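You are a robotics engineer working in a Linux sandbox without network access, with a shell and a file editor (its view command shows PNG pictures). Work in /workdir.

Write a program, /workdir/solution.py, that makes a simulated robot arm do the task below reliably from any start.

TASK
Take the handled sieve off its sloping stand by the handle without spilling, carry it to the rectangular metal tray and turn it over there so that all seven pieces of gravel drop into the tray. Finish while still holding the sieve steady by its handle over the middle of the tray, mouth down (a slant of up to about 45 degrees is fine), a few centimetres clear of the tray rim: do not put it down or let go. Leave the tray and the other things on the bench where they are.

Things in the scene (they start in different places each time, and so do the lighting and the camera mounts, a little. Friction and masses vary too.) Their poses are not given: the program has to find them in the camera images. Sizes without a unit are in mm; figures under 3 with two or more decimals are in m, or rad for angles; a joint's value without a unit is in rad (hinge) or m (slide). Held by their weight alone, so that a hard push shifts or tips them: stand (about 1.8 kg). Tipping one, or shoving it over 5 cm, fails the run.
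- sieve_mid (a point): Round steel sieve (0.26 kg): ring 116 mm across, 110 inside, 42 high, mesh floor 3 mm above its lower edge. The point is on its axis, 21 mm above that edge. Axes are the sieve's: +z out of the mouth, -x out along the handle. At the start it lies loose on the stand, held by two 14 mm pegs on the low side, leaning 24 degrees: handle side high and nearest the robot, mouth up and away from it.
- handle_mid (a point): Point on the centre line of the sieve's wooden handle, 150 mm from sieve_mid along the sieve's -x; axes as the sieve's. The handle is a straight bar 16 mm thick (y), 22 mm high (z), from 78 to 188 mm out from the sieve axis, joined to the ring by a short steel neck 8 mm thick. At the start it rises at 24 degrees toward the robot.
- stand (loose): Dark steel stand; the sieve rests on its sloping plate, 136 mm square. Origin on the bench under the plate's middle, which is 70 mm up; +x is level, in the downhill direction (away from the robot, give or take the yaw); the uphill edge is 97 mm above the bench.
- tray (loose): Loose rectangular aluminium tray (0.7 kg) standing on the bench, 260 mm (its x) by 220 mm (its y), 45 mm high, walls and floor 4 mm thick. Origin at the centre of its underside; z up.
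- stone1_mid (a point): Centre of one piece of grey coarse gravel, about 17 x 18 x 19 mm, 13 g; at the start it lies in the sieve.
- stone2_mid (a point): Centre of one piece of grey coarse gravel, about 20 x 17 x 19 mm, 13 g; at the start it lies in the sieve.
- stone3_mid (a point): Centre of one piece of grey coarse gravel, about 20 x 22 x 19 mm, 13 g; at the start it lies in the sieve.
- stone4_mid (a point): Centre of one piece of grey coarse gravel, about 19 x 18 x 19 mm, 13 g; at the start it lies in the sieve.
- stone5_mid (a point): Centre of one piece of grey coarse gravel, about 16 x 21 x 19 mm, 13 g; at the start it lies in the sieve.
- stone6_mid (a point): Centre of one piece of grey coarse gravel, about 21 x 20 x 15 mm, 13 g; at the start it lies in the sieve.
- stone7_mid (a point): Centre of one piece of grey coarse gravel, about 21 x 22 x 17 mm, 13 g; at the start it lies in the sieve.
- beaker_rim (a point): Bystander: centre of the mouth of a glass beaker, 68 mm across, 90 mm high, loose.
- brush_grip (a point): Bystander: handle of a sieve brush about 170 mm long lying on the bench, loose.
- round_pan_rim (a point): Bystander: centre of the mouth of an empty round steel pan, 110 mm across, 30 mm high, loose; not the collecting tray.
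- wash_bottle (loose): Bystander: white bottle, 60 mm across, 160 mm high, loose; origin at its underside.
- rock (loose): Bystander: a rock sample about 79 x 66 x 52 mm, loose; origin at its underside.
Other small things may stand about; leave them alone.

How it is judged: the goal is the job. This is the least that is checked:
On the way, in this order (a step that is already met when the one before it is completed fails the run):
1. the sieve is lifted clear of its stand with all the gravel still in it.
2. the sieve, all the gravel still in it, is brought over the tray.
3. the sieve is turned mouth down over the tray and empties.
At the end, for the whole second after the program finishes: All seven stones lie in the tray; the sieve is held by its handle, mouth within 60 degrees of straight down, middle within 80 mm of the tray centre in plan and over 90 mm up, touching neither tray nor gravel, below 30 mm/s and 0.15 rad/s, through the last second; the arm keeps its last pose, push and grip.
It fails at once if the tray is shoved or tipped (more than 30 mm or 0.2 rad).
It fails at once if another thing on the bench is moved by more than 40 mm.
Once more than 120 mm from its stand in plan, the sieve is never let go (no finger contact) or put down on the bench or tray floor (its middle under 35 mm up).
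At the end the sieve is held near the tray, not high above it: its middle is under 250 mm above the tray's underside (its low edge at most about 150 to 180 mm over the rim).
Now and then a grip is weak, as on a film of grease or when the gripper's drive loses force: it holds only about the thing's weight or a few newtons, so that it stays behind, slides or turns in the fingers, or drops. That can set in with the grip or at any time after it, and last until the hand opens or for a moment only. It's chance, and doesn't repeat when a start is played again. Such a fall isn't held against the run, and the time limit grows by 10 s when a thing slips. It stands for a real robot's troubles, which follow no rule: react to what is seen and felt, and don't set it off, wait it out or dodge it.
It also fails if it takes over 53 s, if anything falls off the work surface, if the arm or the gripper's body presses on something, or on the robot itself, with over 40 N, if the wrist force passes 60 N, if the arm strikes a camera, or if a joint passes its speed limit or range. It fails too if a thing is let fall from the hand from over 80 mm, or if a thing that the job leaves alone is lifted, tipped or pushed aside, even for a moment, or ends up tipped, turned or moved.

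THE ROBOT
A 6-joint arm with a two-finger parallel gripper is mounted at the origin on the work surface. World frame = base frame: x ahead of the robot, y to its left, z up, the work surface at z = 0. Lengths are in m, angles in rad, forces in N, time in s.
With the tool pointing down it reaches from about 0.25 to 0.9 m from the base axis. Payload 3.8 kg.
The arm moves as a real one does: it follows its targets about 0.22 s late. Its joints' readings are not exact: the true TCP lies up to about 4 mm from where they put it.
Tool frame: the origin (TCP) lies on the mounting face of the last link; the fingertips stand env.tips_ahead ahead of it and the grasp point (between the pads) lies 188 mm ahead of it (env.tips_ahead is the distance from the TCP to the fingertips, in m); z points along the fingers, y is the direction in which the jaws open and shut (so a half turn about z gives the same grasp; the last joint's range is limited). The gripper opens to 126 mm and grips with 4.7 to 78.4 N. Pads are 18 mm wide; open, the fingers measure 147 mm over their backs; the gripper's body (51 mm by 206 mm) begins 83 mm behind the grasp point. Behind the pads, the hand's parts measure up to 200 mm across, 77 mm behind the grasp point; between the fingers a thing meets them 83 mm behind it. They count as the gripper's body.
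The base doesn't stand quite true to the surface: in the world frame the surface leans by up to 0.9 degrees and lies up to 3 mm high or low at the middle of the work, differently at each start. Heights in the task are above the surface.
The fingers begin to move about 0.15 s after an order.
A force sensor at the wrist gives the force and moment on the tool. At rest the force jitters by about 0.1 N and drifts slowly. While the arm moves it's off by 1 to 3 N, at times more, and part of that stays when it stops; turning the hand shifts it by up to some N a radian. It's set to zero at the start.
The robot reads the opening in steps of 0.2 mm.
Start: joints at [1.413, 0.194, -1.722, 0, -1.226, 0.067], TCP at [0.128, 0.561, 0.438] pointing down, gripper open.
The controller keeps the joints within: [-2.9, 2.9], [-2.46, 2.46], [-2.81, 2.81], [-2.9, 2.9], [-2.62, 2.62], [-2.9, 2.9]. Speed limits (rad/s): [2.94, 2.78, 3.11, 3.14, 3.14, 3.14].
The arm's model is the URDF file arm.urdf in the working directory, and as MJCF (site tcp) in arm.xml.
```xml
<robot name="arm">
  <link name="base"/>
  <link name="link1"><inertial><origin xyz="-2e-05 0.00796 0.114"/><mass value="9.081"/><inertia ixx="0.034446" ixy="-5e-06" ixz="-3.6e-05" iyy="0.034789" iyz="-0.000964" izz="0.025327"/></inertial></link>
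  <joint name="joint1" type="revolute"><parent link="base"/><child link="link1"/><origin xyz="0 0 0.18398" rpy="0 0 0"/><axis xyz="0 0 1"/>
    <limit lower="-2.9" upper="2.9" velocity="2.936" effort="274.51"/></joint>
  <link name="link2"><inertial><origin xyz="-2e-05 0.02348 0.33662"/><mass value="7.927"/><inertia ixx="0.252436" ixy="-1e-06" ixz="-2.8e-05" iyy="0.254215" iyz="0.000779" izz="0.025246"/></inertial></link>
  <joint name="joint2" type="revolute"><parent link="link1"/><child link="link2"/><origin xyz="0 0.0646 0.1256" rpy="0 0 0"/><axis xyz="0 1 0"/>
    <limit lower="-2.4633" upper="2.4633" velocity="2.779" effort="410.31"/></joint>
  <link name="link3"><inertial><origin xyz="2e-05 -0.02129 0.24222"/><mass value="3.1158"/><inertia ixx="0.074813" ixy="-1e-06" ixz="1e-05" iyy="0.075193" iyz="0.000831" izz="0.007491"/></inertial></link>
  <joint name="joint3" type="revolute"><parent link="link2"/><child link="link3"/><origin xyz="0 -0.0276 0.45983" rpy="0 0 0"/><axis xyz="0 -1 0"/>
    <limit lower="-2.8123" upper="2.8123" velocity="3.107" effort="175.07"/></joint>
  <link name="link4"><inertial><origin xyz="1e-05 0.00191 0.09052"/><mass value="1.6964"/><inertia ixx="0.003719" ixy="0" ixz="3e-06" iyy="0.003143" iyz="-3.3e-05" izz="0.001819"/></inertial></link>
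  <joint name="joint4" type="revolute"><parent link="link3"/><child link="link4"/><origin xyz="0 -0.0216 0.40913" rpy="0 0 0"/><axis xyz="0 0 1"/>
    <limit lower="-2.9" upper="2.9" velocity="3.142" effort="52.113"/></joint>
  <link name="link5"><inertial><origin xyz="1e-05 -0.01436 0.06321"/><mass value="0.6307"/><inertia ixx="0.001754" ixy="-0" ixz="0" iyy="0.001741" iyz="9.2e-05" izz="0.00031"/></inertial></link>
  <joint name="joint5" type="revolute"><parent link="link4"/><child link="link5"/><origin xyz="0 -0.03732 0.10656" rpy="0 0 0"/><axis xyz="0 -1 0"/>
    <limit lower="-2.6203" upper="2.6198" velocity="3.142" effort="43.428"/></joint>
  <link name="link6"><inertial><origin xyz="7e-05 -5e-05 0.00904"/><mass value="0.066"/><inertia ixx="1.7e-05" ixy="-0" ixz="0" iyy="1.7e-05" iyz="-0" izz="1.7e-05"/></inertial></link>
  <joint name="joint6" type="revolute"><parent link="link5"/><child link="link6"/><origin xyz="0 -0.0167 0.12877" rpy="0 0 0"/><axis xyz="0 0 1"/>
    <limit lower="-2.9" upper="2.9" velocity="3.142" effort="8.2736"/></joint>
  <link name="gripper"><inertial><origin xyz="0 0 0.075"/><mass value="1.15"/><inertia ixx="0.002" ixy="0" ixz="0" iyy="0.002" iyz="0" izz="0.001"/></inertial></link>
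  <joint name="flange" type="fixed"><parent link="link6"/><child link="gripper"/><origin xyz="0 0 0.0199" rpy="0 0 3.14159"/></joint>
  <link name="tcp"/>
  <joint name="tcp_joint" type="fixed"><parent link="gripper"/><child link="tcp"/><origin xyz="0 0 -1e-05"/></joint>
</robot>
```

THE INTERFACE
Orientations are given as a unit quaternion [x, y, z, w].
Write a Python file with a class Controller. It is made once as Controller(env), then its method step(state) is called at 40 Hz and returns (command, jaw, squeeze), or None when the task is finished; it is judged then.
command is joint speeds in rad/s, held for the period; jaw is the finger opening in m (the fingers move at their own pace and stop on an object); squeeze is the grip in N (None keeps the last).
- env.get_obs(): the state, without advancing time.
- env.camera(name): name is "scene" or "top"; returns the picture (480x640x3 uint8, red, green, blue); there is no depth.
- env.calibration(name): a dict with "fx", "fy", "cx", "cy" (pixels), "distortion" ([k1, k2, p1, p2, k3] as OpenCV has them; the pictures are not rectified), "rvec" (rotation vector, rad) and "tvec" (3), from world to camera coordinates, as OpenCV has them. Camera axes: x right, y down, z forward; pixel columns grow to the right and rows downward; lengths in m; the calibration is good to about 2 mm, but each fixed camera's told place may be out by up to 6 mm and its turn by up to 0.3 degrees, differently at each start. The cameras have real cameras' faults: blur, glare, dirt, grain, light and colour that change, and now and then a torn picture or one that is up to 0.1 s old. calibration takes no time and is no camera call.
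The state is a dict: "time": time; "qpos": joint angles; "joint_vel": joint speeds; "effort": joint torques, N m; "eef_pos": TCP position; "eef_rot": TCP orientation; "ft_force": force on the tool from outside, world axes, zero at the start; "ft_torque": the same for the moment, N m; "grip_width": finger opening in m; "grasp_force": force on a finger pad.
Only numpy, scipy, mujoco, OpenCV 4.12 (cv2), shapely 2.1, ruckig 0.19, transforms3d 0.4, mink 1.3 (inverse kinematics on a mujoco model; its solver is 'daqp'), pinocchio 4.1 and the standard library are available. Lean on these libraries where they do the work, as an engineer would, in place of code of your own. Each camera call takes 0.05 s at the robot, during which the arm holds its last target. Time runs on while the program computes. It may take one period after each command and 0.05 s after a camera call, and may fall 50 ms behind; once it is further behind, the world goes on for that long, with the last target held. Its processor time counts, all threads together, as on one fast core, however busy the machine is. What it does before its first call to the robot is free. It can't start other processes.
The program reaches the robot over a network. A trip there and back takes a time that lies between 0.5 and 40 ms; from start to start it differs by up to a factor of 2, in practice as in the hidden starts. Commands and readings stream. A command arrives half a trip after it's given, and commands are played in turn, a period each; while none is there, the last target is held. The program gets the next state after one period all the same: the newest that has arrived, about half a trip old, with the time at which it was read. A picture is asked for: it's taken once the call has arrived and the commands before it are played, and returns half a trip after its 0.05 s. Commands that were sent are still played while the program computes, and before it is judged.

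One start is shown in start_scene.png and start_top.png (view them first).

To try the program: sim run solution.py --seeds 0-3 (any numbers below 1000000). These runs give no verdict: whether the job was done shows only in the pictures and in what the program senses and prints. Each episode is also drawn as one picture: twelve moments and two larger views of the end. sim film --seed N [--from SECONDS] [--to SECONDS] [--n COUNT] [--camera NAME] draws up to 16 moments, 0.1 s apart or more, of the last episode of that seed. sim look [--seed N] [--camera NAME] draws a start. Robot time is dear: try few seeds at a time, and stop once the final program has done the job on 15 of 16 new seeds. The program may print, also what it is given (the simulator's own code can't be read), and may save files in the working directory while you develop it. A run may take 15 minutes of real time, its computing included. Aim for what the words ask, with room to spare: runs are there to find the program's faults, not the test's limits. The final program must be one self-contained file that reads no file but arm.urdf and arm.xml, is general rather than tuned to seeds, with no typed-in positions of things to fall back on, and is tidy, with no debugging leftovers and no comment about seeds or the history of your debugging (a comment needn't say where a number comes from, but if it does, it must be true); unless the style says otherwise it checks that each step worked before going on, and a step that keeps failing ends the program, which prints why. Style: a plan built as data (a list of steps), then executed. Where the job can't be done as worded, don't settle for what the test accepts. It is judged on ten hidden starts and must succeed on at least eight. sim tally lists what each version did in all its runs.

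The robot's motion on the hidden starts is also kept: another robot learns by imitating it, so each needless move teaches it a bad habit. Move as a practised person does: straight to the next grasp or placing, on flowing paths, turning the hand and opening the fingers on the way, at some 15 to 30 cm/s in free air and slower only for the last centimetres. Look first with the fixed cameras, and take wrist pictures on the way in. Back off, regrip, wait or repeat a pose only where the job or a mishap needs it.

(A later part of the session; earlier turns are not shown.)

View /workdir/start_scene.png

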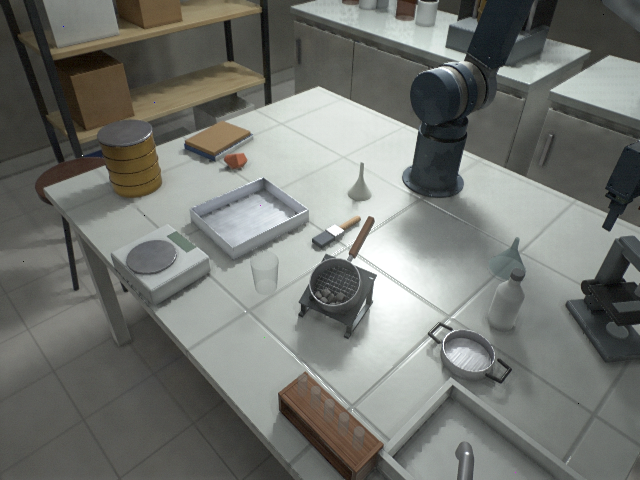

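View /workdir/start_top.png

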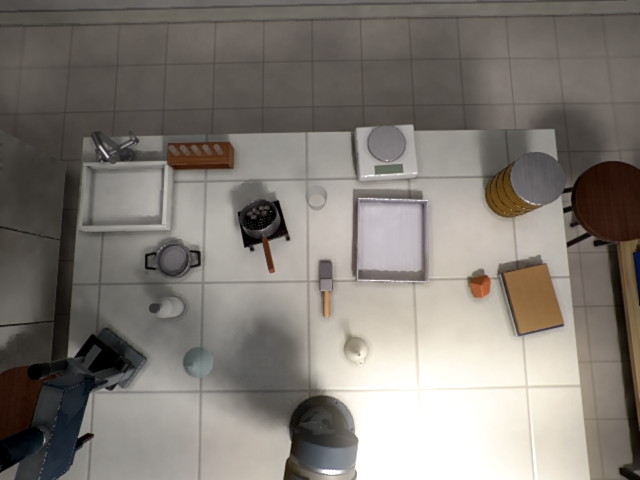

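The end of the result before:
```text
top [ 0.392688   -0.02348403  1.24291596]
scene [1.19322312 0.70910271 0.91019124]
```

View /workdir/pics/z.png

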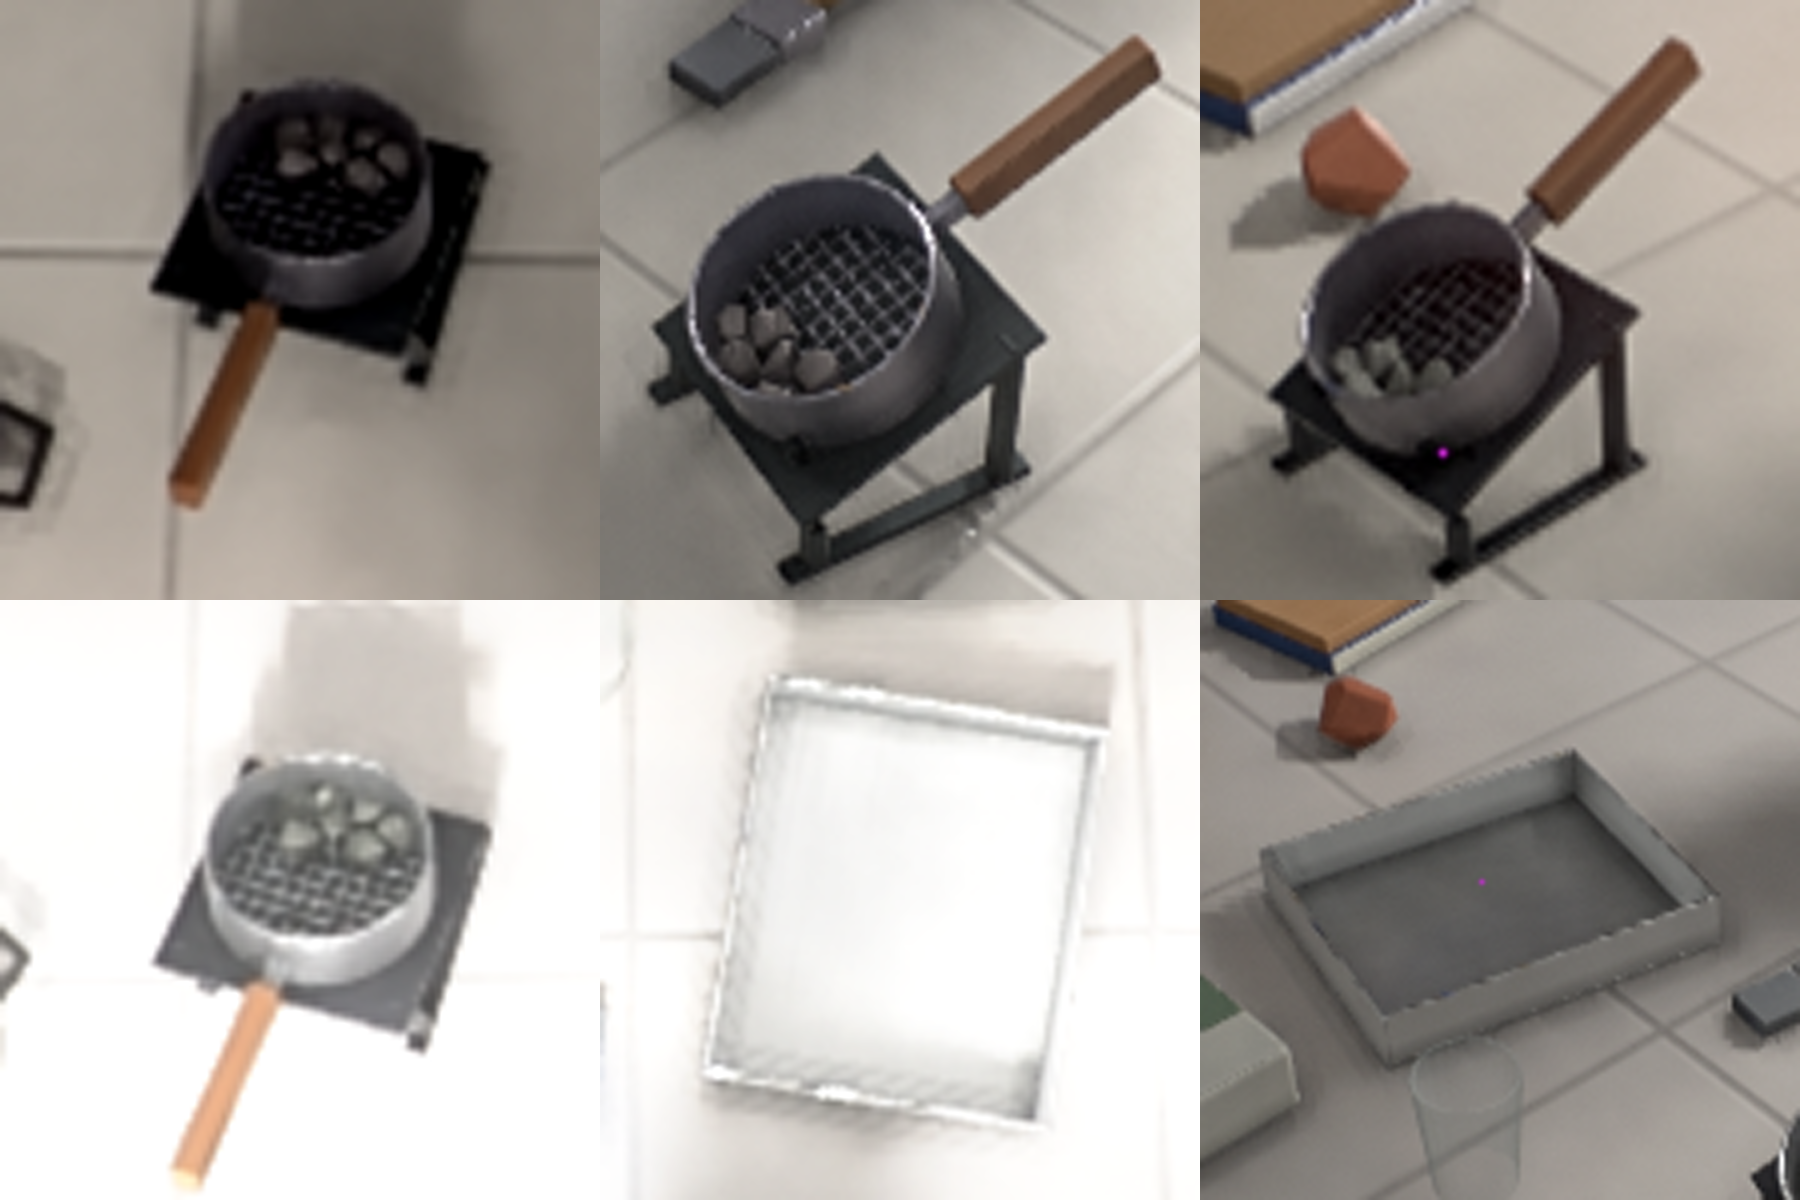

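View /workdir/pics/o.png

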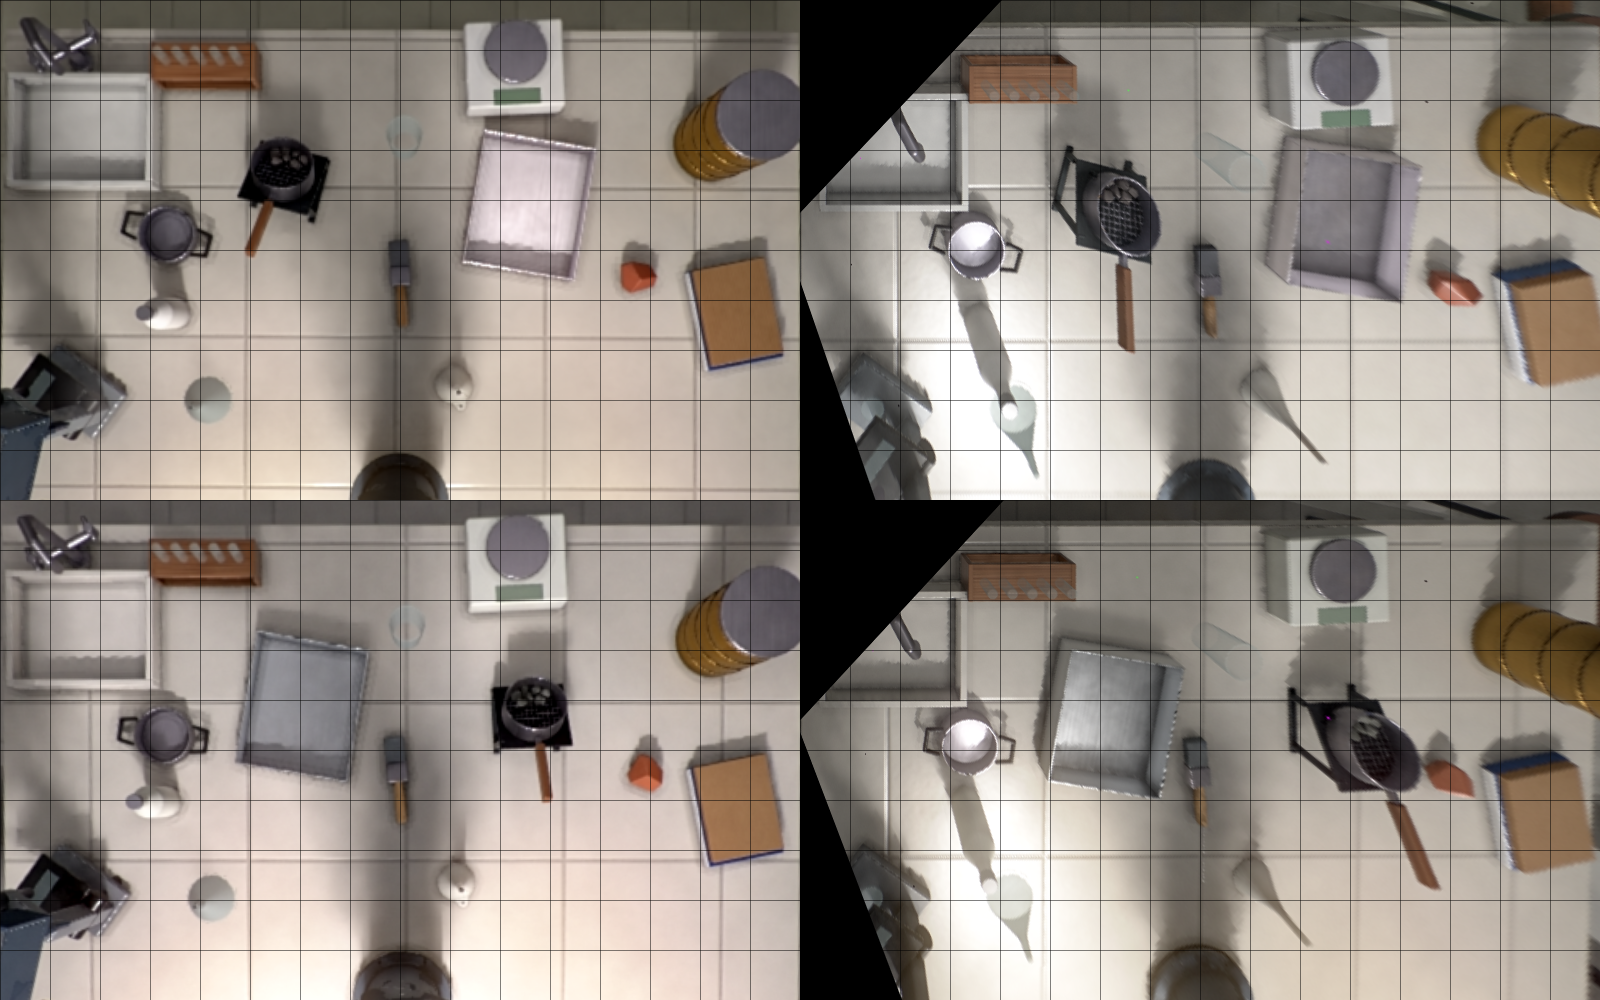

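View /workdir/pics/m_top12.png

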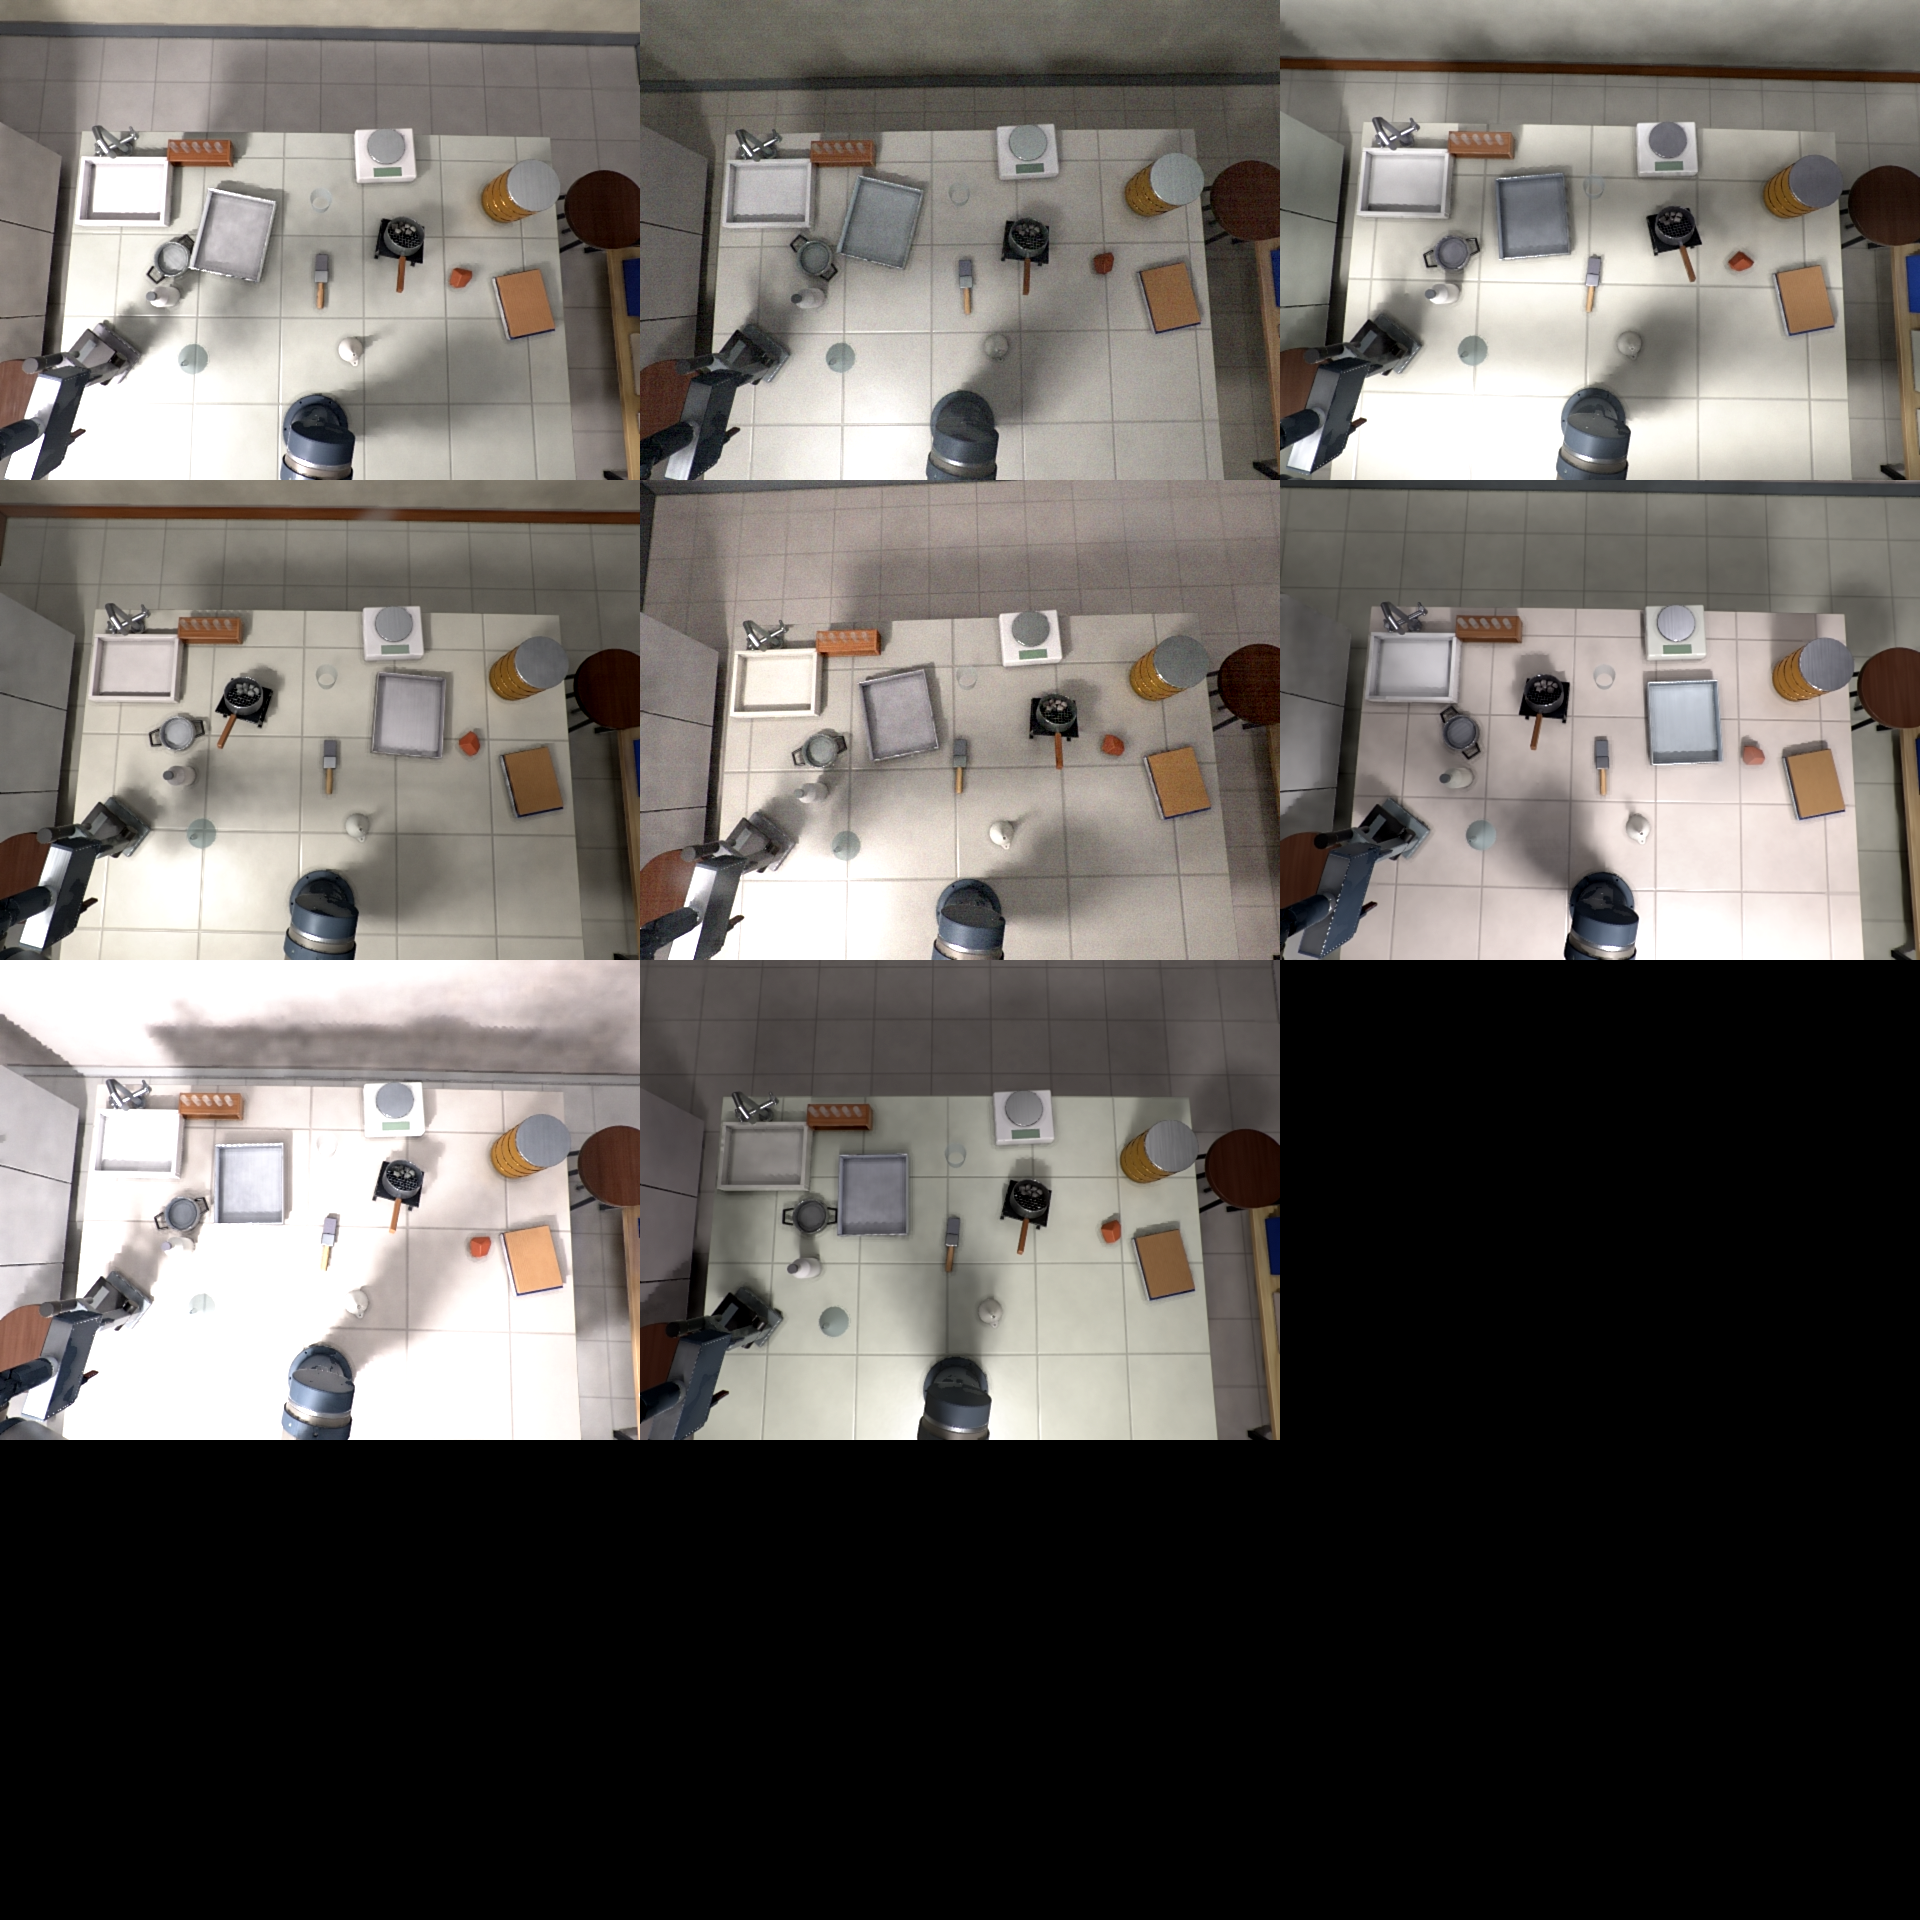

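```bash
cd /workdir; cat > perc.py <<'E'
import cv2
import numpy as np
from scipy.optimize import minimize
from scipy.spatial.transform import Rotation

cv2.setNumThreads(1)

RING_RADIUS, RING_HALF_HEIGHT = 0.058, 0.021
HANDLE_FROM, HANDLE_TO = 0.078, 0.188
HANDLE_THICK, HANDLE_HIGH = 0.016, 0.022
STAND_SLOPE = np.radians(24)
SIEVE_REST_HEIGHT = 0.070 + RING_HALF_HEIGHT * np.cos(STAND_SLOPE)
TRAY_LENGTH, TRAY_WIDTH, TRAY_HEIGHT, TRAY_WALL = 0.260, 0.220, 0.045, 0.004
REACH = (0.25, 0.90)
UP = np.array([0.0, 0.0, 1.0])


class Failure(Exception):
    """A step did not work; the message says why."""


def turn(axis, angle):
    return Rotation.from_euler(axis, angle).as_matrix()


def frame(rot, pos):
    pose = np.eye(4)
    pose[:3, :3], pose[:3, 3] = rot, pos
    return pose


def apply(pose, points):
    return points @ pose[:3, :3].T + pose[:3, 3]


# ---------------------------------------------------------------- seeing

class View:
    """One camera's picture with its geometry."""

    def __init__(self, pictures, cal):
        self.rgb = np.median(pictures, axis=0).astype(np.float32)
        self.K = np.array([[cal["fx"], 0, cal["cx"]], [0, cal["fy"], cal["cy"]], [0, 0, 1.0]])
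        self.dist = np.asarray(cal["distortion"], float)
        self.rot = Rotation.from_rotvec(cal["rvec"]).as_matrix()
        self.tvec = np.asarray(cal["tvec"], float)
        self.centre = -self.rot.T @ self.tvec
        self.grey = self.rgb.mean(axis=2)
        # Red over blue, balanced against the surroundings: high on wood, zero on anything grey.
        small = cv2.resize(self.rgb, None, fx=0.25, fy=0.25, interpolation=cv2.INTER_AREA)
        around = cv2.medianBlur(small.astype(np.uint8), 21).astype(np.float32) + 1
        around = cv2.resize(around, self.grey.shape[::-1])
        self.bench = around.mean(axis=2)
        balanced = self.rgb / around
        self.wood = cv2.GaussianBlur(balanced[..., 0] - balanced[..., 2], (0, 0), 0.7)

    def project(self, points):
        cam = points @ self.rot.T + self.tvec
        x, y = cam[..., 0] / cam[..., 2], cam[..., 1] / cam[..., 2]
        k1, k2, p1, p2, k3 = self.dist
        r2 = x * x + y * y
        radial = 1 + r2 * (k1 + r2 * (k2 + r2 * k3))
        xd = x * radial + 2 * p1 * x * y + p2 * (r2 + 2 * x * x)
        yd = y * radial + 2 * p2 * x * y + p1 * (r2 + 2 * y * y)
        return np.stack([self.K[0, 0] * xd + self.K[0, 2], self.K[1, 1] * yd + self.K[1, 2]], -1)

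    def at_height(self, pixel, z):
        """The world point at height z that is seen at a pixel."""
        xy = cv2.undistortPoints(np.array([[pixel]], float), self.K, self.dist)[0, 0]
        ray = self.rot.T @ np.append(xy, 1.0)
        return self.centre + ray * (z - self.centre[2]) / ray[2]

    def sample(self, image, points):
        """Values of an image at world points given as a (rows, columns, 3) array."""
        return cv2.remap(image, self.project(points).astype(np.float32), None, cv2.INTER_LINEAR,
                         borderMode=cv2.BORDER_REPLICATE)


HANDLE_CENTRE = np.array([-(HANDLE_FROM + HANDLE_TO) / 2, 0, 0])
HANDLE_CORNERS = np.array([[x, y, z] for x in (-HANDLE_FROM, -HANDLE_TO)
                           for y in (-HANDLE_THICK / 2, HANDLE_THICK / 2)
                           for z in (-HANDLE_HIGH / 2, HANDLE_HIGH / 2)])
HANDLE_REST_HEIGHT = SIEVE_REST_HEIGHT - HANDLE_CENTRE[0] * np.sin(STAND_SLOPE)


def resting_sieve(handle_centre, yaw):
    rot = turn("z", yaw) @ turn("y", STAND_SLOPE)
    return frame(rot, handle_centre - rot @ HANDLE_CENTRE)


def handle_window(view, sieve, margin=9):
    """The pixels around the handle at a pose, and their wood values."""
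    corners = view.project(apply(sieve, HANDLE_CORNERS))
    mask = np.zeros(view.grey.shape, np.uint8)
    hull = cv2.convexHull(np.round(corners).astype(np.int32))
    cv2.fillConvexPoly(mask, hull, 1)
    cv2.polylines(mask, [hull], True, 1, 2 * margin)
    rows, cols = np.nonzero(mask)
    return np.stack([cols, rows], 1).astype(np.float32), view.wood[rows, cols]


def handle_match(view, sieve, window, blur):
    """Correlation of the handle's outline at a pose with the wood seen in a window."""
    pixels, wood = window
    if len(wood) < 50:
        return 0.0
    hull = cv2.convexHull(view.project(apply(sieve, HANDLE_CORNERS)).astype(np.float32))[:, 0]
    edges = np.roll(hull, -1, 0) - hull
    outward = np.stack([edges[:, 1], -edges[:, 0]], 1)
    outward /= np.linalg.norm(outward, axis=1, keepdims=True) + 1e-9
    outside = (pixels @ outward.T - (hull * outward).sum(1)).max(axis=1)
    model = -np.tanh(outside / blur)
    model, wood = model - model.mean(), wood - wood.mean()
    return float(model @ wood / (np.linalg.norm(model) * np.linalg.norm(wood) + 1e-9))


def climb(score, start, steps):
    """Local maximum of score near start, searched in units of steps."""
    start, steps = np.asarray(start, float), np.asarray(steps, float)
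    simplex = np.vstack([np.zeros(len(start)), np.eye(len(start))])
    best = minimize(lambda u: -score(start + u * steps), simplex[0], method="Nelder-Mead",
                    options=dict(initial_simplex=simplex, xatol=0.04, fatol=1e-3, maxfev=120))
    return start + best.x * steps, -best.fun


def fit_handle(view, guess):
    """Refine (x, y, yaw) of the resting handle in one view; returns it and the match."""
    def pose(p):
        return resting_sieve(np.array([p[0], p[1], HANDLE_REST_HEIGHT]), p[2])

    for margin, blur in ((10, 2.5), (5, 1.2)):
        window = handle_window(view, pose(guess), margin)
        guess, match = climb(lambda p: handle_match(view, pose(p), window, blur), guess,
                             (0.004, 0.004, 0.04))
    return guess, match


def handle_candidates(top):
    """(x, y, yaw) of each wooden bar in the top view that has a dark bowl at its far end."""
    count, labels, stats, _ = cv2.connectedComponentsWithStats((top.wood > 0.11).astype(np.uint8))
    bowl = np.array([[[x, y, 0] for x in (-0.03, 0, 0.03) for y in (-0.03, 0, 0.03)]])
    for label in range(1, count):
        if not 60 < stats[label, cv2.CC_STAT_AREA] < 700:
            continue
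        pixels = np.argwhere(labels == label)[:, ::-1].astype(float)
        middle = pixels.mean(axis=0)
        spread, axes = np.linalg.eigh(np.cov(pixels.T))
        if spread[1] < 5 * spread[0]:
            continue
        half = axes[:, 1] * np.sqrt(3 * spread[1])
        rise = (HANDLE_TO - HANDLE_FROM) / 2 * np.sin(STAND_SLOPE)
        for towards_bowl in (half, -half):
            low = top.at_height(middle + towards_bowl, HANDLE_REST_HEIGHT - rise)
            high = top.at_height(middle - towards_bowl, HANDLE_REST_HEIGHT + rise)
            centre, along = (low + high) / 2, low - high
            yaw = np.arctan2(along[1], along[0])
            spots = apply(resting_sieve(centre, yaw), bowl)
            dark = np.median(top.sample(top.grey, spots) / top.sample(top.bench, spots)) < 0.8
            if dark and along[0] > 0 and REACH[0] < np.hypot(*centre[:2]) < REACH[1]:
                yield np.array([centre[0], centre[1], yaw])


def find_sieve(top, scene):
    """Pose of the sieve on its stand, from its handle as both cameras see it."""
    found = []
    for guess in handle_candidates(top):
        in_top, top_match = fit_handle(top, guess)
        in_scene, scene_match = fit_handle(scene, in_top)
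        if min(top_match, scene_match) > 0.55 and np.linalg.norm((in_top - in_scene)[:2]) < 0.03:
            found.append((top_match + scene_match, in_top, in_scene))
    if not found:
        raise Failure("the sieve's handle is not seen on its stand")
    score, in_top, in_scene = max(found, key=lambda f: f[0])
    # The point nearest both lines of sight, with the known height as a third, firmer measurement.
    weight = 2.0 * np.outer(UP, UP)
    pull = weight @ (HANDLE_REST_HEIGHT * UP)
    for view, fit in ((top, in_top), (scene, in_scene)):
        point = np.array([fit[0], fit[1], HANDLE_REST_HEIGHT])
        ray = (point - view.centre) / np.linalg.norm(point - view.centre)
        across = np.eye(3) - np.outer(ray, ray)
        weight, pull = weight + across, pull + across @ point
    global DBG; DBG=(score,in_top,in_scene,len(found),np.linalg.solve(weight, pull))
    return resting_sieve(np.linalg.solve(weight, pull), (in_top[2] + in_scene[2]) / 2)


def rim_edges(view, xs, ys):
    """Edges in a plan of the bench at rim height: strength, and twice their normal's angle."""
    grid = np.stack([*np.meshgrid(xs, ys, indexing="ij"), np.full((len(xs), len(ys)), TRAY_HEIGHT)], -1)
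    plan = view.sample(cv2.GaussianBlur(np.log(view.grey + 20), (0, 0), 0.6), grid)
    gx, gy = cv2.Sobel(plan, cv2.CV_32F, 0, 1), cv2.Sobel(plan, cv2.CV_32F, 1, 0)
    cos2, sin2 = (cv2.GaussianBlur(g, (0, 0), 0.8) for g in (gx * gx - gy * gy, 2 * gx * gy))
    size = np.hypot(cos2, sin2) + 1e-9
    return np.sqrt(size) / (np.sqrt(size) + 0.4), np.arctan2(sin2, cos2)


def find_tray(top, scene, cell=0.005):
    """Pose of the tray: the rectangle of its size whose four sides show in both views."""
    xs, ys = np.arange(0.1, 1.05, cell), np.arange(-0.8, 0.8, cell)
    edges = [rim_edges(view, xs, ys) for view in (top, scene)]
    radius = np.hypot(*np.meshgrid(xs, ys, indexing="ij"))
    reachable = (radius > REACH[0]) & (radius < REACH[1] - 0.05)
    half = (np.array([TRAY_LENGTH, TRAY_WIDTH]) - TRAY_WALL) / 2 / cell
    pad = int(np.hypot(*half)) + 2
    best = (0.0, None)
    for yaw in np.radians(np.arange(-90, 90, 3.0)):
        axes = turn("z", yaw)[:2, :2].T
        scores = []
        for strength, angle in edges:
            sides = np.ones_like(strength)
            for k in (0, 1):
                aligned = strength * np.maximum(np.cos(angle - np.float32(2 * yaw + k * np.pi)), 0) ** 4
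                aligned = np.pad(aligned, pad)
                for sign in (-1, 1):
                    spots = sign * half[k] * axes[k] + np.outer(np.linspace(-0.9, 0.9, 12) * half[1 - k], axes[1 - k])
                    sides *= 0.02 + sum(aligned[i:i + len(xs), j:j + len(ys)]
                                        for i, j in np.round(spots).astype(int) + pad) / len(spots)
            scores.append(cv2.GaussianBlur(np.sqrt(np.sqrt(sides)), (0, 0), 1.0))
        score = np.sqrt(scores[0] * scores[1]) * reachable
        i, j = np.unravel_index(score.argmax(), score.shape)
        global ALL; ALL.append(score)
        if score[i, j] > best[0]:
            best = (score[i, j], frame(turn("z", yaw), [xs[i], ys[j], 0.0]))
    global DBT; DBT=best[0]
    if best[0] < 0.1:
        raise Failure("the tray is not seen")
    return best[1]
ALL=[]
E
cat > tp.py <<'E'
import pickle,glob,time,cv2,numpy as np,perc,sys
from perc import *
tiles=[];out={}
for f in sorted(glob.glob('data/s*.pkl')):
    d=pickle.load(open(f,'rb'))
    t0=time.process_time()
    V=[View(d[c],d[c+'_cal']) for c in('top','scene')]
    t1=time.process_time()
    S=find_sieve(*V);t2=time.process_time();perc.ALL.clear();T=find_tray(*V);t3=time.process_time()
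    m=np.max(perc.ALL,0);i,j=np.unravel_index(m.argmax(),m.shape);m[max(i-8,0):i+8,j-8:j+8]=0
    sc,a,b,n,p=perc.DBG
    np.set_printoptions(precision=3,suppress=True)
    print(f[-7:-4],'%.2f'%sc,n,p,'yaw %.1f'%np.degrees(a[2]),'diff',np.round((a-b)*[1e3,1e3,57.3],1),'tray %.2f 2nd %.2f'%(perc.DBT,m.max()),T[:2,3],'%.0f'%np.degrees(np.arctan2(T[1,0],T[0,0])),'t %.2f %.2f %.2f'%(t1-t0,t2-t1,t3-t2))
    out[f[-7:-4]]=(S,T)
    row=[]
    for v in V:
      for P,polys,r in((S,[HANDLE_CORNERS,np.array([[.058*np.cos(a),.058*np.sin(a),.021] for a in np.arange(0,6.3,.2)])],60),(T,[np.array([[x,y,.045] for x in(-.13,.13) for y in(-.11,.11)])],90)):
        c=v.project(apply(P,np.array([-.06 if r==60 else 0,0,0.]))).astype(int);s=240/(2*r)
        im=cv2.resize(np.ascontiguousarray(v.rgb[c[1]-r:c[1]+r,c[0]-r:c[0]+r,::-1]).astype(np.uint8),(240,240))
        for q in polys:
            u=(v.project(apply(P,q))-c+r+.5)*s-.5
            cv2.polylines(im,[cv2.convexHull((u*16).astype(np.int32))],True,(0,255,0),1,cv2.LINE_AA,4)
        row.append(im)
    tiles.append(np.hstack(row))
pickle.dump(out,open('poses.pkl','wb'))
cv2.imwrite('pics/p.png',np.vstack([np.hstack(tiles[i:i+2]) for i in range(0,20,2)]))
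E
OMP_NUM_THREADS=1 python tp.py
```

View /workdir/pics/p.png

```text
000 1.84 1 [0.51  0.228 0.147] yaw -16.3 diff [22.2  7.7 -0.8] tray 0.45 2nd 0.36 [ 0.61 -0.2 ] 6 t 0.07 0.10 0.23
001 1.89 1 [ 0.466 -0.267  0.143] yaw 15.4 diff [-7.3  3.1 -2.7] tray 0.60 2nd 0.37 [0.615 0.27 ] 0 t 0.06 0.04 0.21
002 1.92 1 [0.487 0.23  0.143] yaw -13.7 diff [ 5.7 -5.3 -1.3] tray 0.54 2nd 0.35 [ 0.6  -0.21] -12 t 0.05 0.13 0.20
003 1.91 1 [ 0.448 -0.252  0.142] yaw 2.4 diff [ -7.  -10.5  -0.6] tray 0.42 2nd 0.32 [0.585 0.195] -9 t 0.06 0.09 0.20
004 1.91 1 [0.525 0.247 0.144] yaw -14.7 diff [ 6.   3.9 -1.2] tray 0.38 2nd 0.35 [ 0.585 -0.255] -9 t 0.05 0.13 0.20
005 1.85 1 [0.525 0.206 0.144] yaw 9.3 diff [ 4.   6.6 -0.8] tray 0.35 2nd 0.32 [ 0.595 -0.225] -9 t 0.06 0.08 0.20
006 1.91 3 [0.498 0.209 0.143] yaw -4.3 diff [-1.4  2.3 -1.7] tray 0.65 2nd 0.50 [ 0.615 -0.23 ] -6 t 0.06 0.16 0.21
007 1.92 1 [ 0.457 -0.193  0.143] yaw -9.3 diff [ 3.9 -5.5 -0. ] tray 0.50 2nd 0.35 [0.61  0.255] 9 t 0.06 0.08 0.20
008 1.87 2 [0.488 0.247 0.143] yaw 10.3 diff [-1.3 -0.4 -0.2] tray 0.43 2nd 0.40 [ 0.645 -0.245] 0 t 0.05 0.07 0.21
009 1.91 1 [ 0.488 -0.219  0.144] yaw 9.4 diff [ 8.1 -5.6 -2.4] tray 0.47 2nd 0.39 [0.635 0.2  ] 12 t 0.07 0.04 0.21
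010 1.92 1 [0.529 0.215 0.143] yaw -12.0 diff [ 2.7 -3.4 -0.7] tray 0.49 2nd 0.43 [ 0.585 -0.26 ] 9 t 0.06 0.12 0.20
011 1.86 1 [0.473 0.249 0.143] yaw -16.1 diff [-4.2 -1.  -0.1] tray 0.37 2nd 0.30 [ 0.56  -0.205] -9 t 0.05 0.04 0.21
012 1.93 1 [ 0.464 -0.236  0.143] yaw -11.7 diff [0.1 1.2 0.6] tray 0.52 2nd 0.37 [0.6   0.265] -12 t 0.06 0.03 0.21
013 1.92 1 [ 0.451 -0.186  0.144] yaw -8.6 diff [ 7.8  0.  -1. ] tray 0.42 2nd 0.33 [0.65 0.27] -12 t 0.07 0.15 0.21
014 1.87 1 [ 0.48  -0.254  0.142] yaw 11.7 diff [-4.1 -4.9 -2.9] tray 0.44 2nd 0.33 [0.63  0.215] 6 t 0.05 0.08 0.21
015 1.90 1 [0.512 0.284 0.143] yaw -15.1 diff [ 0.5  0.9 -0.1] tray 0.46 2nd 0.32 [ 0.605 -0.25 ] -6 t 0.06 0.07 0.21
016 1.92 1 [ 0.474 -0.269  0.142] yaw -5.7 diff [ -3.6 -16.2  -2.4] tray 0.45 2nd 0.33 [0.62 0.21] 9 t 0.06 0.04 0.21
017 1.88 3 [0.515 0.195 0.144] yaw -4.1 diff [-6.2  9.1  0.1] tray 0.52 2nd 0.42 [ 0.57 -0.24] 3 t 0.05 0.13 0.21
018 1.92 1 [ 0.498 -0.202  0.142] yaw -14.2 diff [ -3.5 -10.2   1.4] tray 0.49 2nd 0.39 [0.61  0.245] 0 t 0.05 0.05 0.20
019 1.92 1 [ 0.466 -0.188  0.144] yaw -15.0 diff [6.2 3.6 0.1] tray 0.48 2nd 0.30 [0.605 0.265] 3 t 0.06 0.10 0.20
```

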